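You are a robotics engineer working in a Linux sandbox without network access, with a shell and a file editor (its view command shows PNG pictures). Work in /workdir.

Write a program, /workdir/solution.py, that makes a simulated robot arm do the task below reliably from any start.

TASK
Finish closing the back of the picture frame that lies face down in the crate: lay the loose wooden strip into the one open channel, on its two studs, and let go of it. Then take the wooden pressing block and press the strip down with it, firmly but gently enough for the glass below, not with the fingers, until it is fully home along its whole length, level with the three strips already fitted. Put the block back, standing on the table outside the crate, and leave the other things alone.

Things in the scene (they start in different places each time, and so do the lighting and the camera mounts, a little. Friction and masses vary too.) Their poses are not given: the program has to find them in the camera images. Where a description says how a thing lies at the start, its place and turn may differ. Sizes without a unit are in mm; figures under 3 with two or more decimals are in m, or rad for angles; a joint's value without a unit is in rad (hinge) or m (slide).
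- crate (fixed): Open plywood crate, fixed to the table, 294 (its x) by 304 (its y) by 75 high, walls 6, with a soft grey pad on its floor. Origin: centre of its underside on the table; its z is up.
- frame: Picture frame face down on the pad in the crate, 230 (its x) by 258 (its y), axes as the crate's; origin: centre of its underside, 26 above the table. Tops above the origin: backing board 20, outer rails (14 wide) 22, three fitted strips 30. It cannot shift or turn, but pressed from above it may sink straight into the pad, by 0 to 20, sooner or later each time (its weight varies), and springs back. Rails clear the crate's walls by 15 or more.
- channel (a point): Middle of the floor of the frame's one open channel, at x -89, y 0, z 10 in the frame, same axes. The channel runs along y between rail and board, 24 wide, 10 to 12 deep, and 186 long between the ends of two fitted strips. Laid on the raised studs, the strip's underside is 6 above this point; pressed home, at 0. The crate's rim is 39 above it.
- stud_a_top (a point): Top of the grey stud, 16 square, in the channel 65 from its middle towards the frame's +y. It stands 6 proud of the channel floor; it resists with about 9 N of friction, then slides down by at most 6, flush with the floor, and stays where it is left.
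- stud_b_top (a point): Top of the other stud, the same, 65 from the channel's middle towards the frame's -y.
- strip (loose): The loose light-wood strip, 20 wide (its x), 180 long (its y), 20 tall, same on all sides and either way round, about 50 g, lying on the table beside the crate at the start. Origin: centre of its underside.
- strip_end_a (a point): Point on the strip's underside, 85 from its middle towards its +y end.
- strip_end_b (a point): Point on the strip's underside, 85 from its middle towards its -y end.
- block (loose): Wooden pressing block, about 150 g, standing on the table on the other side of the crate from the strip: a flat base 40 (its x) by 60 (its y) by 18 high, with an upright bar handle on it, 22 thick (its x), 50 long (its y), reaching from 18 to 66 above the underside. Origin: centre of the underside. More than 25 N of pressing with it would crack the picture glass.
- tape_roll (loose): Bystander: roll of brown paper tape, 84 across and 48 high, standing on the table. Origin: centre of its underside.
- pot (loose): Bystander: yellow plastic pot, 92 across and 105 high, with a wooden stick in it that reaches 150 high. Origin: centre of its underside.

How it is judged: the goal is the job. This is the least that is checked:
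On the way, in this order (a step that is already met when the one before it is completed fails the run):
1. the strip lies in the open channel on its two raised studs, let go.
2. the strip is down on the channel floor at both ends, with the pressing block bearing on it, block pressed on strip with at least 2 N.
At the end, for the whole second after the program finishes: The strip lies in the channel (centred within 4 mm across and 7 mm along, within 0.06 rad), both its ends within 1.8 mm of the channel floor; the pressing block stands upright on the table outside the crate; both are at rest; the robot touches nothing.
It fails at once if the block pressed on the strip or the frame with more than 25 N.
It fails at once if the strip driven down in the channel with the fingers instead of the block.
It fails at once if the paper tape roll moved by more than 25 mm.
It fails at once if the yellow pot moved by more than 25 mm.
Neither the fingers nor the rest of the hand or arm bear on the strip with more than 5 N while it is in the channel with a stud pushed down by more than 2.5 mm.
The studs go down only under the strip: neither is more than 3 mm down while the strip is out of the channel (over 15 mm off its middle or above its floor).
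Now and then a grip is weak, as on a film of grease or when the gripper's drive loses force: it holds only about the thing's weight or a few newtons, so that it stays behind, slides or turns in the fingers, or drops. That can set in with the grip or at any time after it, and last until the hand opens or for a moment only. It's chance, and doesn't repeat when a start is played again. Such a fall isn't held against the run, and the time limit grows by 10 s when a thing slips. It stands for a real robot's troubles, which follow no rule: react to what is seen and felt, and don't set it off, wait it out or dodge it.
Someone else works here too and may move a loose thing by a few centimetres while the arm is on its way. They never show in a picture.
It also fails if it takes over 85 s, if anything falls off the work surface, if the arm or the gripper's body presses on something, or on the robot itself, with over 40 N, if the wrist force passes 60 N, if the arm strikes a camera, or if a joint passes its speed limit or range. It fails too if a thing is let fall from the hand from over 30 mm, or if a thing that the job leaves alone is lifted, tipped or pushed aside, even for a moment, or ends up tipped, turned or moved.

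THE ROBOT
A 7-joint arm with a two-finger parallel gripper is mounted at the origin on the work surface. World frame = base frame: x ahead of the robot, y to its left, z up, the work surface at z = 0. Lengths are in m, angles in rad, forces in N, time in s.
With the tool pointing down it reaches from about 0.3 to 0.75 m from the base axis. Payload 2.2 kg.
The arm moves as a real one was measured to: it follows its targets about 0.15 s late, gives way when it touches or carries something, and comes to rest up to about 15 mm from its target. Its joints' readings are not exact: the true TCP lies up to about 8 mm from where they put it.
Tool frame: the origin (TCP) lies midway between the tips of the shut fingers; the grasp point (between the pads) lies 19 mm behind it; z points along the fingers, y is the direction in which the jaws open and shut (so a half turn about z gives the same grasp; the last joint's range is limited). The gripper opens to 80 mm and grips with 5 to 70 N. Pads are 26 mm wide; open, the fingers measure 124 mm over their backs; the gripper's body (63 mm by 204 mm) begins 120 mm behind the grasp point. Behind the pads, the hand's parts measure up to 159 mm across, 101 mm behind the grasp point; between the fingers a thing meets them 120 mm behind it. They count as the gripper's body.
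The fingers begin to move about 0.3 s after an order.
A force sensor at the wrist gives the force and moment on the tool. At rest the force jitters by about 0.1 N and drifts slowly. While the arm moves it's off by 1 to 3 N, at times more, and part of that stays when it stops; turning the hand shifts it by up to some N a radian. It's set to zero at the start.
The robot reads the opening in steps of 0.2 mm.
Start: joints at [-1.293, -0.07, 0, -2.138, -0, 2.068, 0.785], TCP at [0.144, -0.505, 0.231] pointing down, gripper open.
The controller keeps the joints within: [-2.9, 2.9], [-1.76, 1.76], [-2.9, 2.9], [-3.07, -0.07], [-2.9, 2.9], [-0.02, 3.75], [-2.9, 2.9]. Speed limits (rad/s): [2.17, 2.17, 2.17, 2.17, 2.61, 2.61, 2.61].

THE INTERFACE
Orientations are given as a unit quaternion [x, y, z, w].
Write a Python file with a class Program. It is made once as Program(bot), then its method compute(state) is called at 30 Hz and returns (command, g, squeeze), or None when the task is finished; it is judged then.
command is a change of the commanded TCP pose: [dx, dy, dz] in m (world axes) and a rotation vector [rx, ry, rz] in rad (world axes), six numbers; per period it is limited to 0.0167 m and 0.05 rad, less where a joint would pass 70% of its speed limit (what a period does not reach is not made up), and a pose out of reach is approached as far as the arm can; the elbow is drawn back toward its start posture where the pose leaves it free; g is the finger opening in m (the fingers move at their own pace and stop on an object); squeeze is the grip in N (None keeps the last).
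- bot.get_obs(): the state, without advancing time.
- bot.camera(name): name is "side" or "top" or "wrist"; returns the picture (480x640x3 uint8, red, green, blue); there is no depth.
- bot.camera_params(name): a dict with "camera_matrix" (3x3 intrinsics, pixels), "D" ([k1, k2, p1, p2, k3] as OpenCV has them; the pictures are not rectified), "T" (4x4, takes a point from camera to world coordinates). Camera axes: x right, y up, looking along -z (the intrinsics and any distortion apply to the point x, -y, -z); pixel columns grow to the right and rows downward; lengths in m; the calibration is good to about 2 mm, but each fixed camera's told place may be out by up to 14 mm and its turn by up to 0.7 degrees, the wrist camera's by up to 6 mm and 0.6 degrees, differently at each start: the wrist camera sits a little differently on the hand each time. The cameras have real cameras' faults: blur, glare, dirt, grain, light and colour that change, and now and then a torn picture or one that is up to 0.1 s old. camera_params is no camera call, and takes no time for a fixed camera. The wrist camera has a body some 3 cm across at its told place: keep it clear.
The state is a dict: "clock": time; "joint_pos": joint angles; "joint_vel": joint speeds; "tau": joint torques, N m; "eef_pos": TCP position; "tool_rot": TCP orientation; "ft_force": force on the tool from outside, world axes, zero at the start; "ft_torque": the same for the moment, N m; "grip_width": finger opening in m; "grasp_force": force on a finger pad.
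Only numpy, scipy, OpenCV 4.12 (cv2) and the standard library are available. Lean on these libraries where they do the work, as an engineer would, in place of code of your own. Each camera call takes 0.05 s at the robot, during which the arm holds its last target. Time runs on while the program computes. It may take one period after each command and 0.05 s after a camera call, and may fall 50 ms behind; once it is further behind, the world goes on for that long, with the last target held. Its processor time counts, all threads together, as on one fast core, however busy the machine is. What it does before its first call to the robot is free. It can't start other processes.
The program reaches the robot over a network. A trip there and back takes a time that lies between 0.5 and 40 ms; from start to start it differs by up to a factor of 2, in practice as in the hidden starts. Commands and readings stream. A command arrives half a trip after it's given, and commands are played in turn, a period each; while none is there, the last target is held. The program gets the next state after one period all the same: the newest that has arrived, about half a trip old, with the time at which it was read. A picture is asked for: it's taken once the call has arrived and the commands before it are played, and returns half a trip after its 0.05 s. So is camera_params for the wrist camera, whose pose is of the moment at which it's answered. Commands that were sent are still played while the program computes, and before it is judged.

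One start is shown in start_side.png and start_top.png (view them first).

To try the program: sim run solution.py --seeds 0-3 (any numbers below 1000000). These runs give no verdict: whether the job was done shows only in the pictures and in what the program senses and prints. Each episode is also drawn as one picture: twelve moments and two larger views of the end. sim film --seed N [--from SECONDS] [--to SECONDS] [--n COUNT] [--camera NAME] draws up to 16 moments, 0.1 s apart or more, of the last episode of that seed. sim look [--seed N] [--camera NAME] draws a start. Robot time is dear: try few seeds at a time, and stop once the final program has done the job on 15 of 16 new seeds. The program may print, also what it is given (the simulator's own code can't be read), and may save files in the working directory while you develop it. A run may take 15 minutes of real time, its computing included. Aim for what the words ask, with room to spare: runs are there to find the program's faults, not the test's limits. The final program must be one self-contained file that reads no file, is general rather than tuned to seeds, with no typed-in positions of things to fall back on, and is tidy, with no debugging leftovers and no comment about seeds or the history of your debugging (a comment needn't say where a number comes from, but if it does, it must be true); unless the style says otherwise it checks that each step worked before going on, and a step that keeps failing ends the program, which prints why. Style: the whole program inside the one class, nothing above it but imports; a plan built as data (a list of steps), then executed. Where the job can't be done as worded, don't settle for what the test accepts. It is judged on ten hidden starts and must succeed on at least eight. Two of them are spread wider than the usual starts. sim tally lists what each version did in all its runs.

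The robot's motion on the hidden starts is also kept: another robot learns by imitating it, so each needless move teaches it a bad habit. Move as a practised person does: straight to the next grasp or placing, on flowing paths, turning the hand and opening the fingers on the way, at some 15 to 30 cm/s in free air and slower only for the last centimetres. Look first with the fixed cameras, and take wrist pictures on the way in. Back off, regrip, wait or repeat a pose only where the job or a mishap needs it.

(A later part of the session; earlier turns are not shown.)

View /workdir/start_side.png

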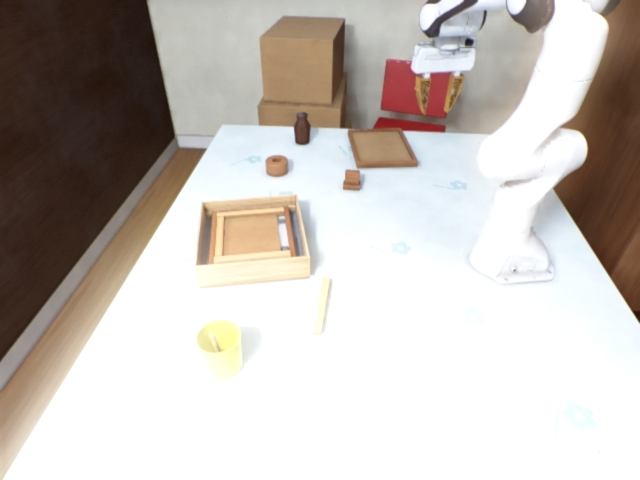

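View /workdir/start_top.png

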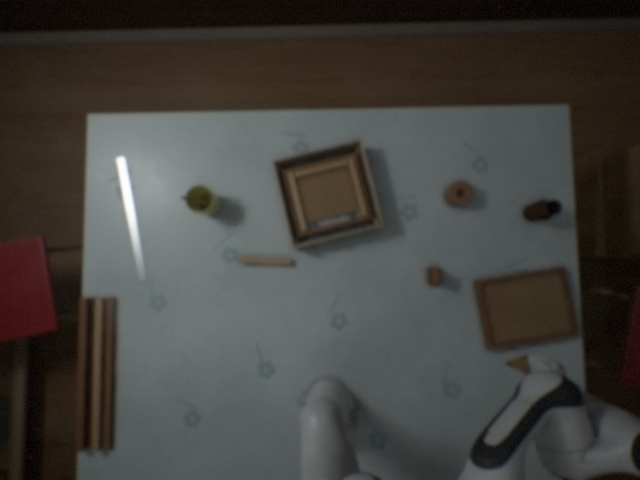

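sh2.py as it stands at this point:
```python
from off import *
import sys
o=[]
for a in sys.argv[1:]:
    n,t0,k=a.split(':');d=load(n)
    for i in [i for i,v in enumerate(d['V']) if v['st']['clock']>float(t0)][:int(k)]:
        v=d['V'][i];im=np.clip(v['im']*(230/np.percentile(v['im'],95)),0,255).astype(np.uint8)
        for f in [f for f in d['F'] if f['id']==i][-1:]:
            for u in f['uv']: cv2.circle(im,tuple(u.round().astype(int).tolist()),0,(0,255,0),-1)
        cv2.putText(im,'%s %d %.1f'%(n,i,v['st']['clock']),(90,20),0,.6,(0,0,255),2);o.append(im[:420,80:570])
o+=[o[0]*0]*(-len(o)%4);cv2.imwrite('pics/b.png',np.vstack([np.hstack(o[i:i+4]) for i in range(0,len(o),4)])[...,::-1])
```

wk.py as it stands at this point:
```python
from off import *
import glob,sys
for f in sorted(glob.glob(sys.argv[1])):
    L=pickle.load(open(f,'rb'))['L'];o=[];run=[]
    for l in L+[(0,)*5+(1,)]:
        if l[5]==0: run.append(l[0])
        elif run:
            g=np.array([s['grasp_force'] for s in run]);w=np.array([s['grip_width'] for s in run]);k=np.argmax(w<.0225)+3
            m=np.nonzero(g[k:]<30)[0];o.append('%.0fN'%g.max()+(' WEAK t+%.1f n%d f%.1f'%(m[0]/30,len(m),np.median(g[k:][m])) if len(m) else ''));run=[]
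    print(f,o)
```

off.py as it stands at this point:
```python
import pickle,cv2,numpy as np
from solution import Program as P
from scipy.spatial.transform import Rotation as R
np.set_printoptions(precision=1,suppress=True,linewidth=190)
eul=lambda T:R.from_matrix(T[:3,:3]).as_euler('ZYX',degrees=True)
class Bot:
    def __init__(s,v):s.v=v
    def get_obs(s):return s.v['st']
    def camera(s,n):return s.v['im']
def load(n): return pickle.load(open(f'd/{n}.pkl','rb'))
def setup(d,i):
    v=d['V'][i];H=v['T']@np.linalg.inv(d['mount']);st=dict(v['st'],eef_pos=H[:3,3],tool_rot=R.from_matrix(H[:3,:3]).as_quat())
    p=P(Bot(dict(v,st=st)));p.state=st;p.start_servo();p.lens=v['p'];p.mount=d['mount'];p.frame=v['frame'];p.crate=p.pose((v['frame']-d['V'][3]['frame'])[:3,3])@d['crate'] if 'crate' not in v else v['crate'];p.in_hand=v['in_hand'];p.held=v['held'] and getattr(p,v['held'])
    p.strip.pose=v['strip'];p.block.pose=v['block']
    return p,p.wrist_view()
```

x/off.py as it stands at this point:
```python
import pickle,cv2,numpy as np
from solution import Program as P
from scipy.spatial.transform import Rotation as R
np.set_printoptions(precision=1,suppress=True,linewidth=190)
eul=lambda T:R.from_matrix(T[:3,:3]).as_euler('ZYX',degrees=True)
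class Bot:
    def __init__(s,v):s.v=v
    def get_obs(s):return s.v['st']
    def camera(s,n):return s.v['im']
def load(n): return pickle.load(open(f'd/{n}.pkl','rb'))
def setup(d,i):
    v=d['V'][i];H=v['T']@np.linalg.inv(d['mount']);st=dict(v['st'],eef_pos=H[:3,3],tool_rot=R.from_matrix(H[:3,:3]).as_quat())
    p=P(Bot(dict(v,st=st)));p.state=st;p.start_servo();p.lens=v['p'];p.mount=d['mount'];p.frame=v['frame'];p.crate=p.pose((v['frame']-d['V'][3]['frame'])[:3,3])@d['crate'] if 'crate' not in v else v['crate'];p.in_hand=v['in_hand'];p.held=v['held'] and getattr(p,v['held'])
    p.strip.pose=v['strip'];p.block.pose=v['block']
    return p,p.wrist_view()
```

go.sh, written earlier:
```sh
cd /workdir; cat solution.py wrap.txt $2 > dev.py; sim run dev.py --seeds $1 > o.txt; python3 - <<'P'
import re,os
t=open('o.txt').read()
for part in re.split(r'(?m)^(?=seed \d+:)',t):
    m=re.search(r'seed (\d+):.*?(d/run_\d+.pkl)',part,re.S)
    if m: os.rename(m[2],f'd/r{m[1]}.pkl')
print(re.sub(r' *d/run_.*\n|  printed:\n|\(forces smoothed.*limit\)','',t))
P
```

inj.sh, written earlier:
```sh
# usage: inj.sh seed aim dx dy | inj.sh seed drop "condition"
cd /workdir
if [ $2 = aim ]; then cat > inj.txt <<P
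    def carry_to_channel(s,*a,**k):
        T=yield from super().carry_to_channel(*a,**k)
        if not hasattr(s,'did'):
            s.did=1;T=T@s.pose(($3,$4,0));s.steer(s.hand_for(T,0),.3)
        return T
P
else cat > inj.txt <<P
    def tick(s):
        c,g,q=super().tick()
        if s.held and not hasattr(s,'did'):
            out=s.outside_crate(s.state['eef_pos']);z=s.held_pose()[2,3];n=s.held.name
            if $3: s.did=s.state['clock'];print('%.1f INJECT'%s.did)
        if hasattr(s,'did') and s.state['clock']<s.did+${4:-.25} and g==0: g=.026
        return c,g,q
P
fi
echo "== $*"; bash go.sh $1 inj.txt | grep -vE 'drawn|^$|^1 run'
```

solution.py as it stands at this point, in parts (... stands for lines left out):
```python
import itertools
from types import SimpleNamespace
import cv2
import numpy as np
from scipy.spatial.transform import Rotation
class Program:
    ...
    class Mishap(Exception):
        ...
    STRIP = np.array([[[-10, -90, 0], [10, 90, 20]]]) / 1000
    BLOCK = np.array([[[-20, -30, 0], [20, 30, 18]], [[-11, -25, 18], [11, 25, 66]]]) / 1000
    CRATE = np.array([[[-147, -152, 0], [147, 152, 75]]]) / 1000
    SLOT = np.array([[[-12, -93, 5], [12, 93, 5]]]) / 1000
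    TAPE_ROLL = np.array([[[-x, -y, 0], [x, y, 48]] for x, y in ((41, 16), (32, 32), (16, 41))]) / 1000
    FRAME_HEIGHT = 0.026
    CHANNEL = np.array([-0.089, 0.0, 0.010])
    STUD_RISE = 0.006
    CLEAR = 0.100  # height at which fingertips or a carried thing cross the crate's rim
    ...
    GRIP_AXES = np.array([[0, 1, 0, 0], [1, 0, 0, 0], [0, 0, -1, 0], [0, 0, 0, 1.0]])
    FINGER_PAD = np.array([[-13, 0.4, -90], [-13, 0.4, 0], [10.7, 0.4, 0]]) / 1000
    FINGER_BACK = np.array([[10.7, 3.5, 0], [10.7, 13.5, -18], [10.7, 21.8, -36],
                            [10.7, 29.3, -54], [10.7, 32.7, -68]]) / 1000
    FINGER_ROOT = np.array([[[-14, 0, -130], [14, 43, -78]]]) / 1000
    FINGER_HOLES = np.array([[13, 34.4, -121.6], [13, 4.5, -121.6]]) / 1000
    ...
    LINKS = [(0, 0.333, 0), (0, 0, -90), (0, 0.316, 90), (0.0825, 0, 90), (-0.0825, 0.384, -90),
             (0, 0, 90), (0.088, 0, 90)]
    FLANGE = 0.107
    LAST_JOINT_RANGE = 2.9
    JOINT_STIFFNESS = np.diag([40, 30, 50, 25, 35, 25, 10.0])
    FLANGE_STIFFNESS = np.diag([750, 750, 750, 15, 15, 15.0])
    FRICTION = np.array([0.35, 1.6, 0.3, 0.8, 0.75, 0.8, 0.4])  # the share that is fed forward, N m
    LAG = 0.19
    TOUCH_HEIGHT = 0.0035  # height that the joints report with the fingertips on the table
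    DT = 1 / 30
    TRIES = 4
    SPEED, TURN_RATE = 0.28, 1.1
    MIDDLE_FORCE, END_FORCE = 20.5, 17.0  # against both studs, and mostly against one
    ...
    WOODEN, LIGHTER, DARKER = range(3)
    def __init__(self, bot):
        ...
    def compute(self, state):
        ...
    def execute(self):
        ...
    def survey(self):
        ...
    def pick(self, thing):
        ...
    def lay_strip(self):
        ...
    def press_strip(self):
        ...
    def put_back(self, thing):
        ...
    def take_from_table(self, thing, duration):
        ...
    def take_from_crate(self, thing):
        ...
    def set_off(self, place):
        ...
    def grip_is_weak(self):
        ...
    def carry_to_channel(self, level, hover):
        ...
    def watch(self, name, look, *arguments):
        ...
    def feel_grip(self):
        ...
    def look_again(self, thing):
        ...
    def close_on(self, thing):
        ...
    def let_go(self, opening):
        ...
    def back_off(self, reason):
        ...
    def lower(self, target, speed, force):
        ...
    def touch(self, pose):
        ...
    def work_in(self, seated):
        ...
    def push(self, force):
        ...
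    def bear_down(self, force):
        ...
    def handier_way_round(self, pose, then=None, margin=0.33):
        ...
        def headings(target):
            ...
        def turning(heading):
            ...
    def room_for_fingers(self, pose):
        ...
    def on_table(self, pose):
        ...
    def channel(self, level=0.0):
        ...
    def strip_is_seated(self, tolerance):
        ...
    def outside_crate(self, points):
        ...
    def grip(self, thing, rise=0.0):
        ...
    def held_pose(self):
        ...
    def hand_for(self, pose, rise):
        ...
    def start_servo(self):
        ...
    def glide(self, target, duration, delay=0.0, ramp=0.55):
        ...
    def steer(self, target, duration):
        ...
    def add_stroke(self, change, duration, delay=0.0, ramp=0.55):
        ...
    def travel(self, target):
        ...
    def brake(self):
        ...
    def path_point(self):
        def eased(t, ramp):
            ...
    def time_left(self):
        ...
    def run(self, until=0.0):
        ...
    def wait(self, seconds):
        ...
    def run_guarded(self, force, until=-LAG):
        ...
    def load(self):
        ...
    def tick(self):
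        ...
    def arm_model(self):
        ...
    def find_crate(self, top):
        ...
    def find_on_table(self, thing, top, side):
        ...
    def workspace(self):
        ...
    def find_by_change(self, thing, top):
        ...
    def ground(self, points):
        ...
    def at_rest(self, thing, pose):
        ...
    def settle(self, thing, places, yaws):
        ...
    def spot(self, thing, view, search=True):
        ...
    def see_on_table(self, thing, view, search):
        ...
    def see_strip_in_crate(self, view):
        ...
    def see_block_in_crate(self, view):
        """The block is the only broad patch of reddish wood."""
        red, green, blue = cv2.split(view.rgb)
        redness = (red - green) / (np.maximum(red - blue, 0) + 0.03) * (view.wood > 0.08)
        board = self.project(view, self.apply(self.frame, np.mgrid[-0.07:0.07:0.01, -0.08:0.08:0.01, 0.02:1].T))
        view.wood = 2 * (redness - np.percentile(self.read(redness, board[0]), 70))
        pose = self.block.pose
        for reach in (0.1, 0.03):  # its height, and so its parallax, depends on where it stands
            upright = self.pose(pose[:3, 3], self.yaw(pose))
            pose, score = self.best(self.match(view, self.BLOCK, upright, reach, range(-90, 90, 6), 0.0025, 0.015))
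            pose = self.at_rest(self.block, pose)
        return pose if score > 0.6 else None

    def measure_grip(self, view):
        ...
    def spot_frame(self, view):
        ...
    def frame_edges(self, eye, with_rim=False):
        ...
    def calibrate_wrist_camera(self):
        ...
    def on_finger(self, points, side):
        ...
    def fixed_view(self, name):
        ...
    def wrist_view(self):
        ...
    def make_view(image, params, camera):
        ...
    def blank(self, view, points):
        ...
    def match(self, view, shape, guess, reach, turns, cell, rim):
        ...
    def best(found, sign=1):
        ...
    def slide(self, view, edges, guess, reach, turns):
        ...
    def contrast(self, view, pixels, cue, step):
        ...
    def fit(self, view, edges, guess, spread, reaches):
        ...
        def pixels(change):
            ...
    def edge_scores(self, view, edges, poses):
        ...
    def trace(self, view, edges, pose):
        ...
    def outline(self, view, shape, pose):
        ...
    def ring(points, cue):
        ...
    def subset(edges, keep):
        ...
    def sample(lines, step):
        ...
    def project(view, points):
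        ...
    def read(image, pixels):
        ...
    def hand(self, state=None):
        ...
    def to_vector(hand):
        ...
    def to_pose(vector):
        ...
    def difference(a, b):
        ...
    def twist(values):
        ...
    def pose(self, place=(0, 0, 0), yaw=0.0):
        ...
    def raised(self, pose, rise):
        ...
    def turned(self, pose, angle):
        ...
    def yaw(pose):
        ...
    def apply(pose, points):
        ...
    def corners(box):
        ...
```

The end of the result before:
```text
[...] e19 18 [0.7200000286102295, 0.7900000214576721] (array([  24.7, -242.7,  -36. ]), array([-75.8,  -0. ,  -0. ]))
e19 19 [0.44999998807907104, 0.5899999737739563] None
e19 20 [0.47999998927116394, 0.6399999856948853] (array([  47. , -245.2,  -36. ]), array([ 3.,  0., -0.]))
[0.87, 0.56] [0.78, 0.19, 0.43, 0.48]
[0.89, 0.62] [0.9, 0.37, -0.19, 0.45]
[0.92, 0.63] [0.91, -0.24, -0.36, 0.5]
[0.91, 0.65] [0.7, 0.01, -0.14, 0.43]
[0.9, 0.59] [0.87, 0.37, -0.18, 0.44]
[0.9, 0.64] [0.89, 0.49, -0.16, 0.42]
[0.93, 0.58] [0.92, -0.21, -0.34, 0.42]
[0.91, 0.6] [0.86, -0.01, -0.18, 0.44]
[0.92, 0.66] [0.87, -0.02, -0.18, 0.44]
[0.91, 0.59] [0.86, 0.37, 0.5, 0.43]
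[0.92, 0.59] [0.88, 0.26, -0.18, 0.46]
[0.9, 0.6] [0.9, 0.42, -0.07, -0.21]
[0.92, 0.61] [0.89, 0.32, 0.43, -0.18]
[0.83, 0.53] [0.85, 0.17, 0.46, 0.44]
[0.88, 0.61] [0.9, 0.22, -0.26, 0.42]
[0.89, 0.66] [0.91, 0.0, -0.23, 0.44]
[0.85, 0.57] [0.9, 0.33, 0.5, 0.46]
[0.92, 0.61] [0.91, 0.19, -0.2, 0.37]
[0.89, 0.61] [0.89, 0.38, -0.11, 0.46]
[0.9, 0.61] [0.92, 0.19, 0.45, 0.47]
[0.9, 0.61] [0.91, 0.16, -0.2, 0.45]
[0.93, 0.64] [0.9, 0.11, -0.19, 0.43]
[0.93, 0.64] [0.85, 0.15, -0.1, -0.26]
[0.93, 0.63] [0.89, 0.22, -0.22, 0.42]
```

```bash
cd /workdir; sed -i 's/for reach in (0.1, 0.03):/for reach in (0.06, 0.02):/; s/return pose if score > 0.6 else None/return pose if score > 0.52 else None/' solution.py
cat > weak.txt <<'E'
    def tick(s):
        c,g,q=super().tick()
        s.seen=getattr(s,'seen',{});k=s.held and (s.held.name,s.pressed)
        if k and s.seen.setdefault(k,True): q=5
        if not k: s.seen=dict.fromkeys(s.seen,False)
        return c,g,q
E
bash go.sh 22 weak.txt | grep -v drawn; bash inj.sh 21 drop "n=='block' and s.pressed" .7; bash inj.sh 23 drop "n=='block' and out<0 and z<.095" .6;  bash inj.sh 24 drop "n=='strip' and z>.04" .4; bash inj.sh 25 drop "n=='strip' and out<0 and z<.08" .4; python3 sh2.py r21:26:4 r23:18:8 r24:5.5:8
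```

View /workdir/pics/b.png

```text
seed 22: ran (34.8 s, 0.51 s of it while the program computed)
  peaks : {'wrist_N': 18.68, 'joint_speed': 0.36}
    The grip on the strip is weak: gripping again.
    12.7 lower True [0.4 0.3 6.4] [-0.1 -0.1  0.1] z 45.9
    13.8 seated True [  0.9 -89.8   0.    0.6  90.2   0. ]
    The grip on the block is weak: gripping again.
    23.2 lower True [-0.  -1.  26.7] [-0.  -0.  -0.2] z 66.2
    27.3 pressed net 5.95 max load 20.1
    The grip on the block is weak: gripping again.
    31.8 lower True [-228.2 -206.7  -36.5] [ 5.4  0.  -0. ] z 3.0
    Done: the strip is home and the block is back on the table.
1 run

== 21 drop n=='block' and s.pressed .7
seed 21: ran (41.67 s, 0.8 s of it while the program computed)
  peaks : {'wrist_N': 18.46, 'joint_speed': 0.57}
    11.6 lower True [-0.1  0.7  5.6] [0.1 0.  0.1] z 45.1
    12.7 seated True [  0.9 -89.8   0.   -0.4  90.2   0. ]
    24.3 lower True [ 1.5 -0.2 24.8] [ 0.1 -0.2 -0. ] z 64.3
    28.3 pressed net 7.38 max load 20.1
    28.3 INJECT
    29.5 s, put the block back: the block slipped out of the fingers
    34.1 lower True [-0.5  0.9 15.1] [12.2 -0.1  0.1] z 54.6
    38.7 lower True [ 381.4 -309.   -35. ] [-48.   -0.1  -0. ] z 4.5
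    Done: the strip is home and the block is back on the table.
== 23 drop n=='block' and out<0 and z<.095 .6
seed 23: ran (48.47 s, 1.07 s of it while the program computed)
  peaks : {'wrist_N': 20.63, 'joint_speed': 0.32}; upsets: ['strip was moved 27 mm at 1.9 s']
    8.9 lower True [ 0.1 -0.2 18.3] [-0.1 -0.1 -0. ] z 57.8
    13.3 seated False [  1.7 -83.9   0.1  -2.9  95.5  14.1]
    13.3 s, lay the strip: the strip does not lie in the channel
    16.2 seated False [  -0.6 -113.2   15.6   -1.6   66.2    1.5]
    17.8 lower False [ -1.2 -23.3   6.3] [ 0.2  0.  -0.2] z 45.8
    21.8 lower True [ 184.8 -318.4  -31.3] [-19.1   0.1   0.2] z 8.2
    30.6 lower True [ 0.6 -0.1  7.5] [ 0.1 -0.1 -0.1] z 47.0
    31.6 seated True [  0.4 -90.    0.    0.6  90.    0. ]
    38.3 INJECT
    39.4 lower True [-0.8  1.3 34.6] [-0.2  0.1  0.2] z 74.1
    42.0 pressed net 5.29 max load 20.7
    45.5 lower True [-221.4   54.3  -35.7] [81.8 -0.  -0.2] z 3.8
    Done: the strip is home and the block is back on the table.
== 24 drop n=='strip' and z>.04 .4
seed 24: ran (39.46 s, 0.87 s of it while the program computed)
  peaks : {'wrist_N': 18.53, 'joint_speed': 0.4}; upsets: ['strip was moved 35 mm at 1.8 s']
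    6.2 INJECT
    7.1 s, lay the strip: the strip slipped out of the fingers
    18.8 lower True [0.2 0.2 5.9] [180.  -0.  -0.] z 45.4
    19.8 seated True [  1.   90.2   0.    0.4 -89.8   0. ]
    28.4 lower True [ 1.   0.4 24.6] [179.9   0.1   0. ] z 64.1
    32.8 pressed net 7.73 max load 20.2
    36.5 lower True [ 34.1 359.5 -36.1] [-143.5    0.1    0.2] z 3.4
    Done: the strip is home and the block is back on the table.
== 25 drop n=='strip' and out<0 and z<.08 .4
seed 25: ran (28.69 s, 0.77 s of it while the program computed)
  peaks : {'wrist_N': 18.27, 'joint_speed': 0.25}
    7.7 INJECT
    8.7 s, lay the strip: the strip slipped out of the fingers
    10.0 seated True [ -1.7 -89.8   0.   -1.6  90.2   0. ]
    18.5 lower True [ 1.   0.  25.2] [-0.  -0.1 -0.1] z 64.7
    22.2 pressed net 7.48 max load 19.9
    25.7 lower True [-109.   324.3  -36.1] [49.8  0.  -0.3] z 3.4
    Done: the strip is home and the block is back on the table.
```

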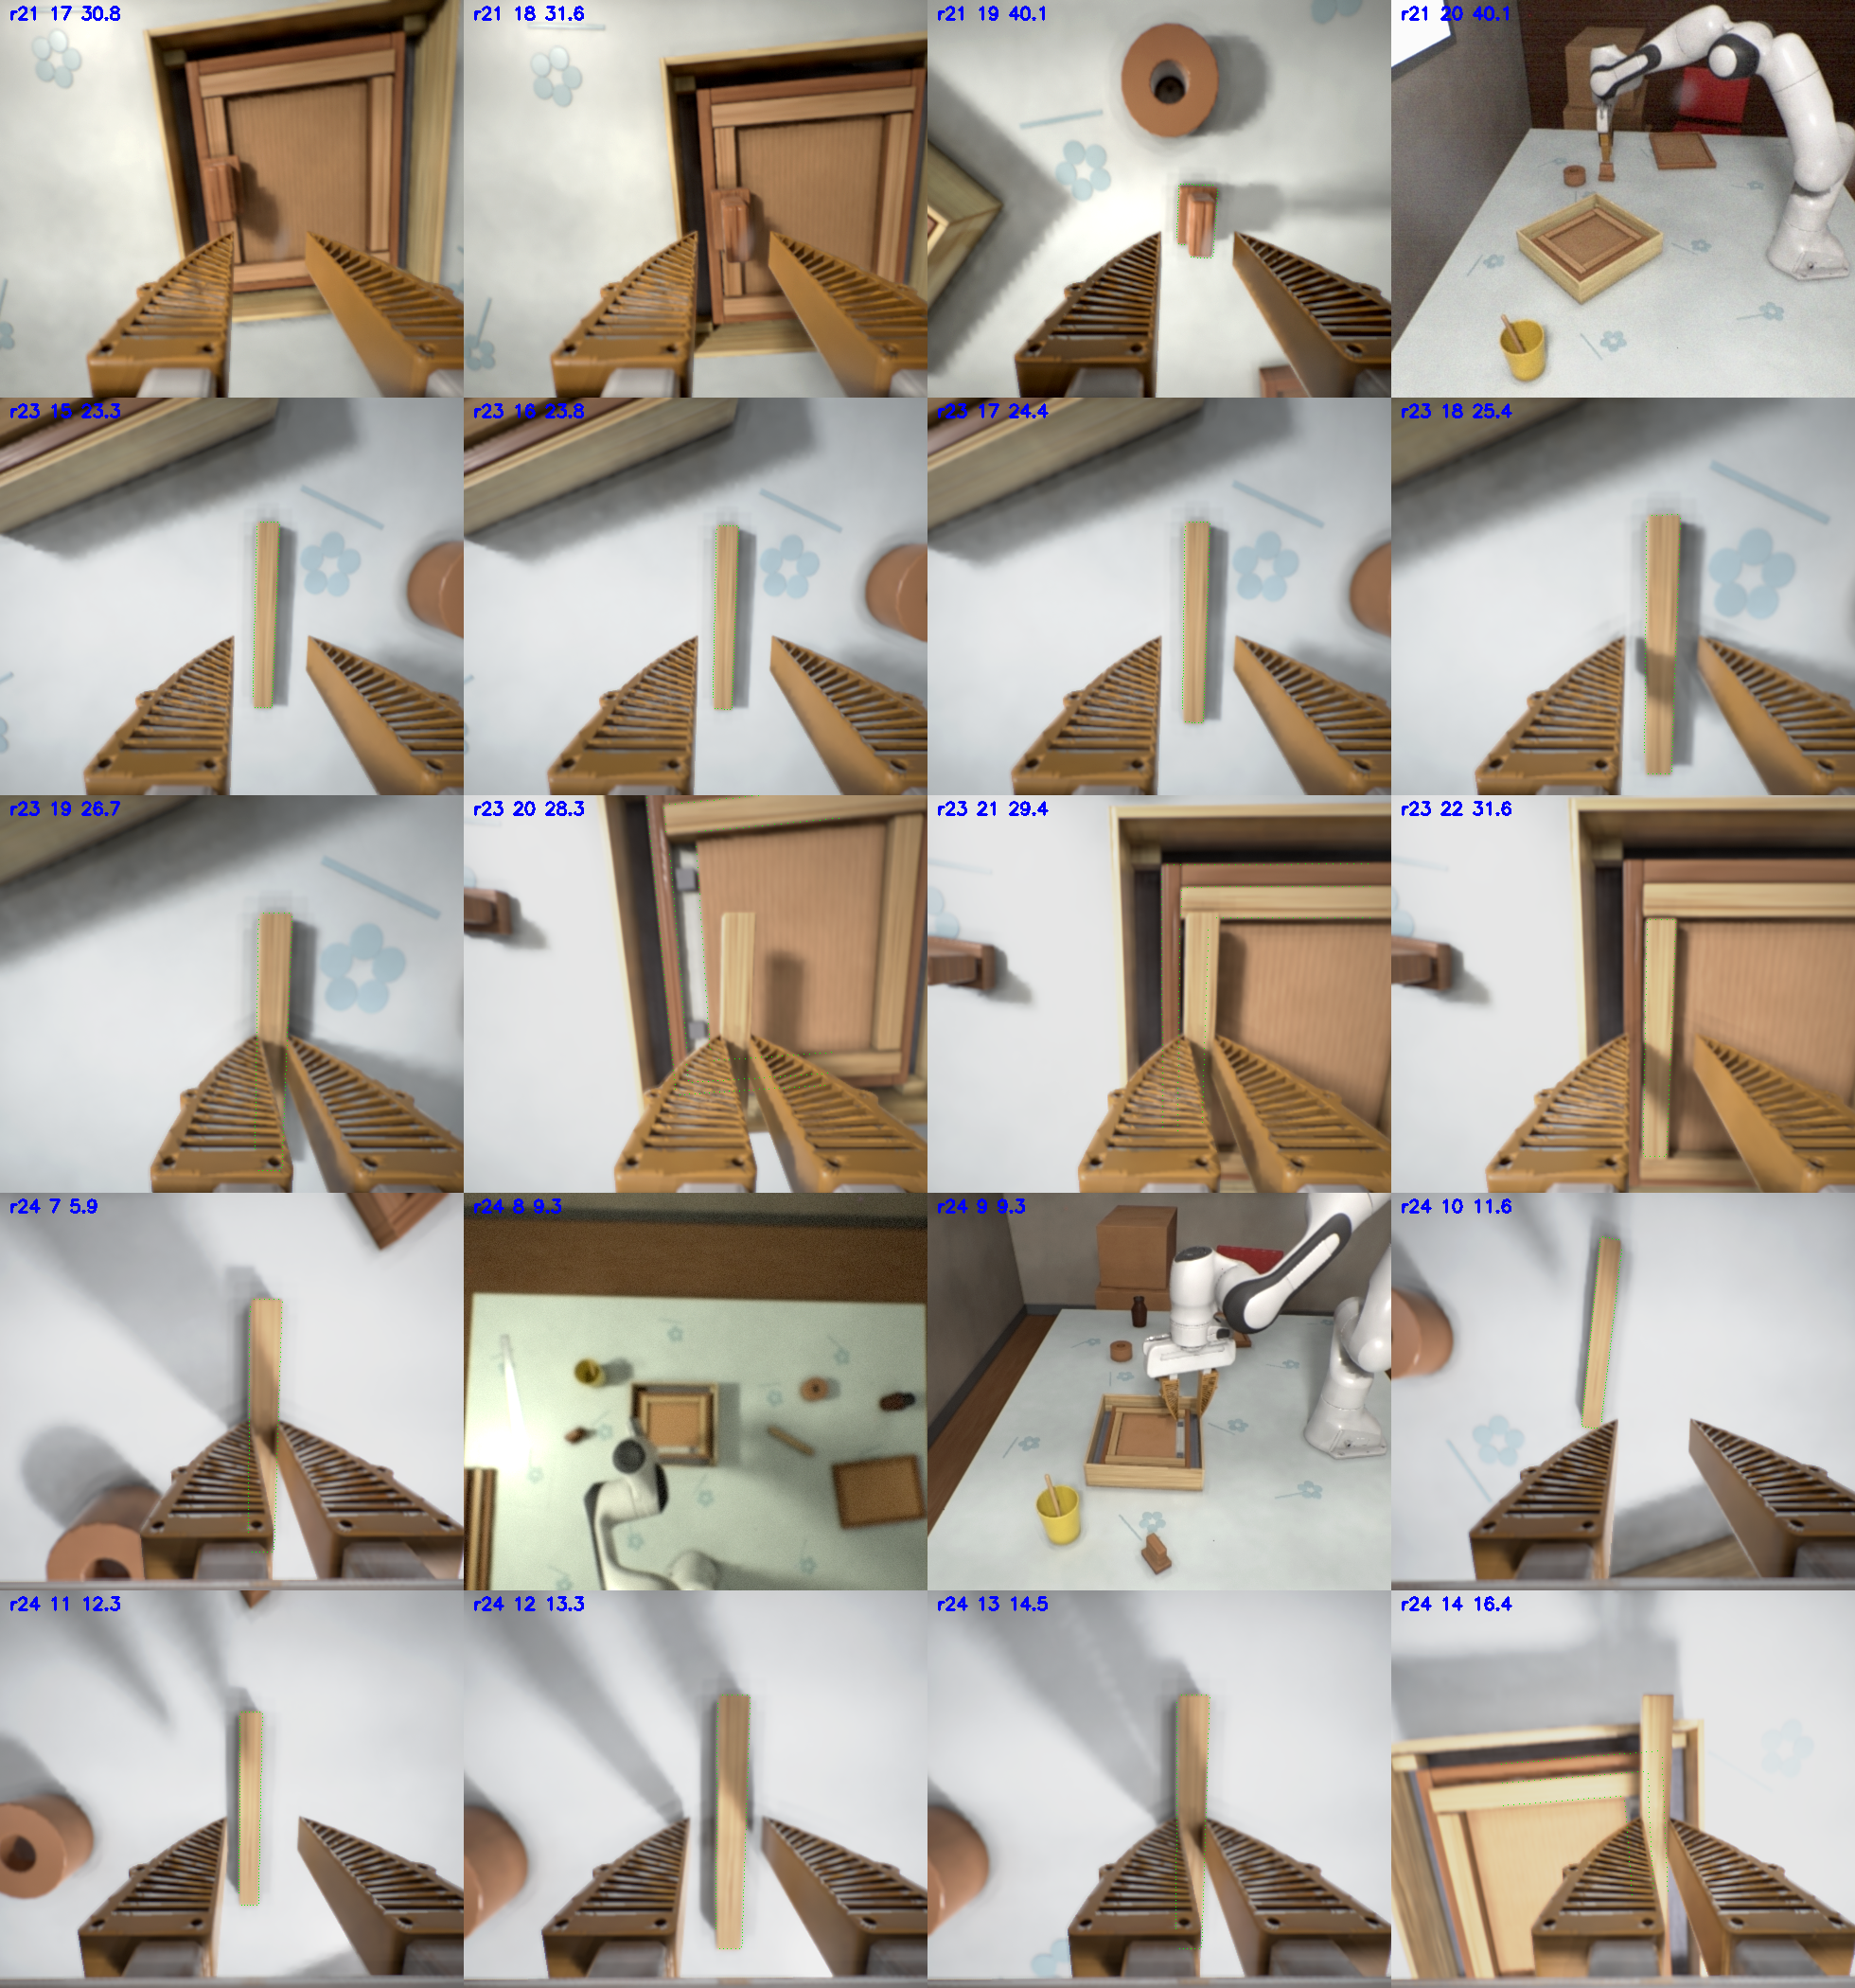

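```bash
cd /workdir; python3 wk.py 'd/r23.pkl'; python3 show.py 23 | head -14; python3 sh2.py r23:2:12; python3 - <<'E'
from off import *
for n in('r21','r24'):
    d=load(n);print(n,[round(v['st']['clock'],1) for v in d['V']])
    for i,f in {f['id']:f for f in d['F'] if f['who']=='see_on_table'}.items(): g=f['fit'];print(' ',i,g['pose'][:3,3]*1e3,eul(g['pose'])[0].round(),'%.2f %.2f'%(g['support'],g['in_view']))
E
```

View /workdir/pics/b.png

```text
d/r23.pkl ['35N', '35N', '35N', '60N WEAK t+2.6 n19 f0.1']
3 2.6 see_on_table [ 556.7 -261.     3.5] [-60.6   0.    0. ] 0.90 [ 0.  -2.7  0.  -0. ]
4 3.2 see_on_table [ 553.3 -259.6    3.5] [-60.6   0.    0. ] 1.00 [-0.2  0.6 -0.3  0.7]
5 4.3 see_on_table [ 555.  -257.6    4. ] [-60.4   0.    0. ] 0.90 [-0.3  0.4 -2.5  0.5]
6 5.5 measure_grip [ 0.  -0.7  0. ] [-0.  0. -0.] 1.00 [0.2 0.4 nan 0.9]
7 7.1 spot_frame [679.9  23.2  29.5] [-41.3   0.    0. ] 0.63 [-0.   nan  nan  nan  nan -2.2  0.   nan  nan  1.8  0.4]
8 8.1 spot_frame [678.2  24.5  29.5] [-41.5   0.    0. ] 0.71 [-0.   0.3 -0.5  nan  3.8  0.1  nan]
9 13.3 spot_frame [678.5  24.9  29.5] [-41.2   0.    0. ] 0.68 [-0.1  0.7 -1.1 -3.6  3.7]
9 13.3 see_strip_in_crate [618.6  92.7  53.1] [-39.7  -0.1   4.5] 0.67 [ nan -0.8 -1.7 -0.2]
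10 13.6 spot_frame [678.6  23.7  32.6] [-41.1  -0.7   0.2] 0.52 [-0.5 -0.4  5.4  0.3  3.4  0.5  nan  1.5 -1.6 -2.7  5.7  0.2]
10 13.6 see_strip_in_crate [614.5  87.5  45.5] [-40.7   0.    0. ] 0.82 [ nan -0.8 -0.4 -1.1]
11 14.4 spot_frame [695.2  44.2  29.5] [-41.5   0.    0. ] 1.00 [ 0.  -0.7  0.6 -0.  -0.1]
11 14.4 see_strip_in_crate [639.9 118.6  53.4] [-40.5  -0.1   4.5] 0.78 [ nan -0.3 -0.1 -1.1]
12 14.9 spot_frame [694.8  45.   29.5] [-41.5   0.    0. ] 1.00 [-0.  -0.9  0.6 -0.  -0.1]
12 14.9 see_strip_in_crate [622.6  99.4  52.7] [-41.4   0.1  -4.5] 0.82 [ nan -0.6  0.8 -0.8]
r21 [0.1, 0.1, 0.1, 4.3, 4.6, 5.2, 6.3, 7.5, 9.2, 10.3, 12.7, 14.7, 16.2, 17.8, 19.1, 22.2, 23.3, 30.8, 31.6, 40.1, 40.1, 40.1]
  3 [588.2 295.3   3.5] -129.0 0.48 0.94
  4 [522.5 349.7   3.5] -129.0 1.00 1.00
  5 [520.5 348.8   3.5] -130.0 1.00 1.00
  6 [520.1 347.5   4. ] -130.0 0.73 1.00
  11 [ 598.2 -414.8    3.5] -1.0 0.57 0.79
  12 [ 590.5 -405.2    3.5] -91.0 0.98 0.86
  13 [ 590.  -403.8    3.5] -93.0 0.98 0.89
  14 [ 589.7 -403.     3.5] -92.0 0.99 1.00
  19 [ 590.3 -410.5    3.5] -94.0 1.00 1.00
r24 [0.1, 0.1, 0.1, 2.4, 3.1, 3.6, 4.7, 5.9, 9.3, 9.3, 11.6, 12.3, 13.3, 14.5, 16.4, 17.4, 19.8, 21.4, 21.7, 22.4, 23.7, 26.4, 27.4, 37.9, 37.9, 37.9]
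  3 [ 512.2 -465.5    3.5] 147.0 0.72 0.83
  4 [ 532.6 -434.8    3.5] 146.0 1.00 1.00
  5 [ 530.2 -436.8    3.5] 147.0 0.90 1.00
  6 [ 529.7 -436.     4.2] 147.0 1.00 1.00
  10 [ 479.1 -347.5    3.5] 150.0 1.00 0.94
  11 [ 480.3 -345.6    3.5] 150.0 1.00 1.00
  12 [ 479.4 -345.7    4.1] 150.0 1.00 1.00
  17 [486.5 436.1   3.5] -129.0 0.44 0.56
  18 [479.6 445.7   3.5] -144.0 0.96 0.76
  19 [478.5 445.6   3.5] -144.0 0.95 1.00
  20 [477.6 444.8   3.5] -145.0 0.86 0.95
  23 [481.2 445.8   3.5] -145.0 0.94 1.00
```

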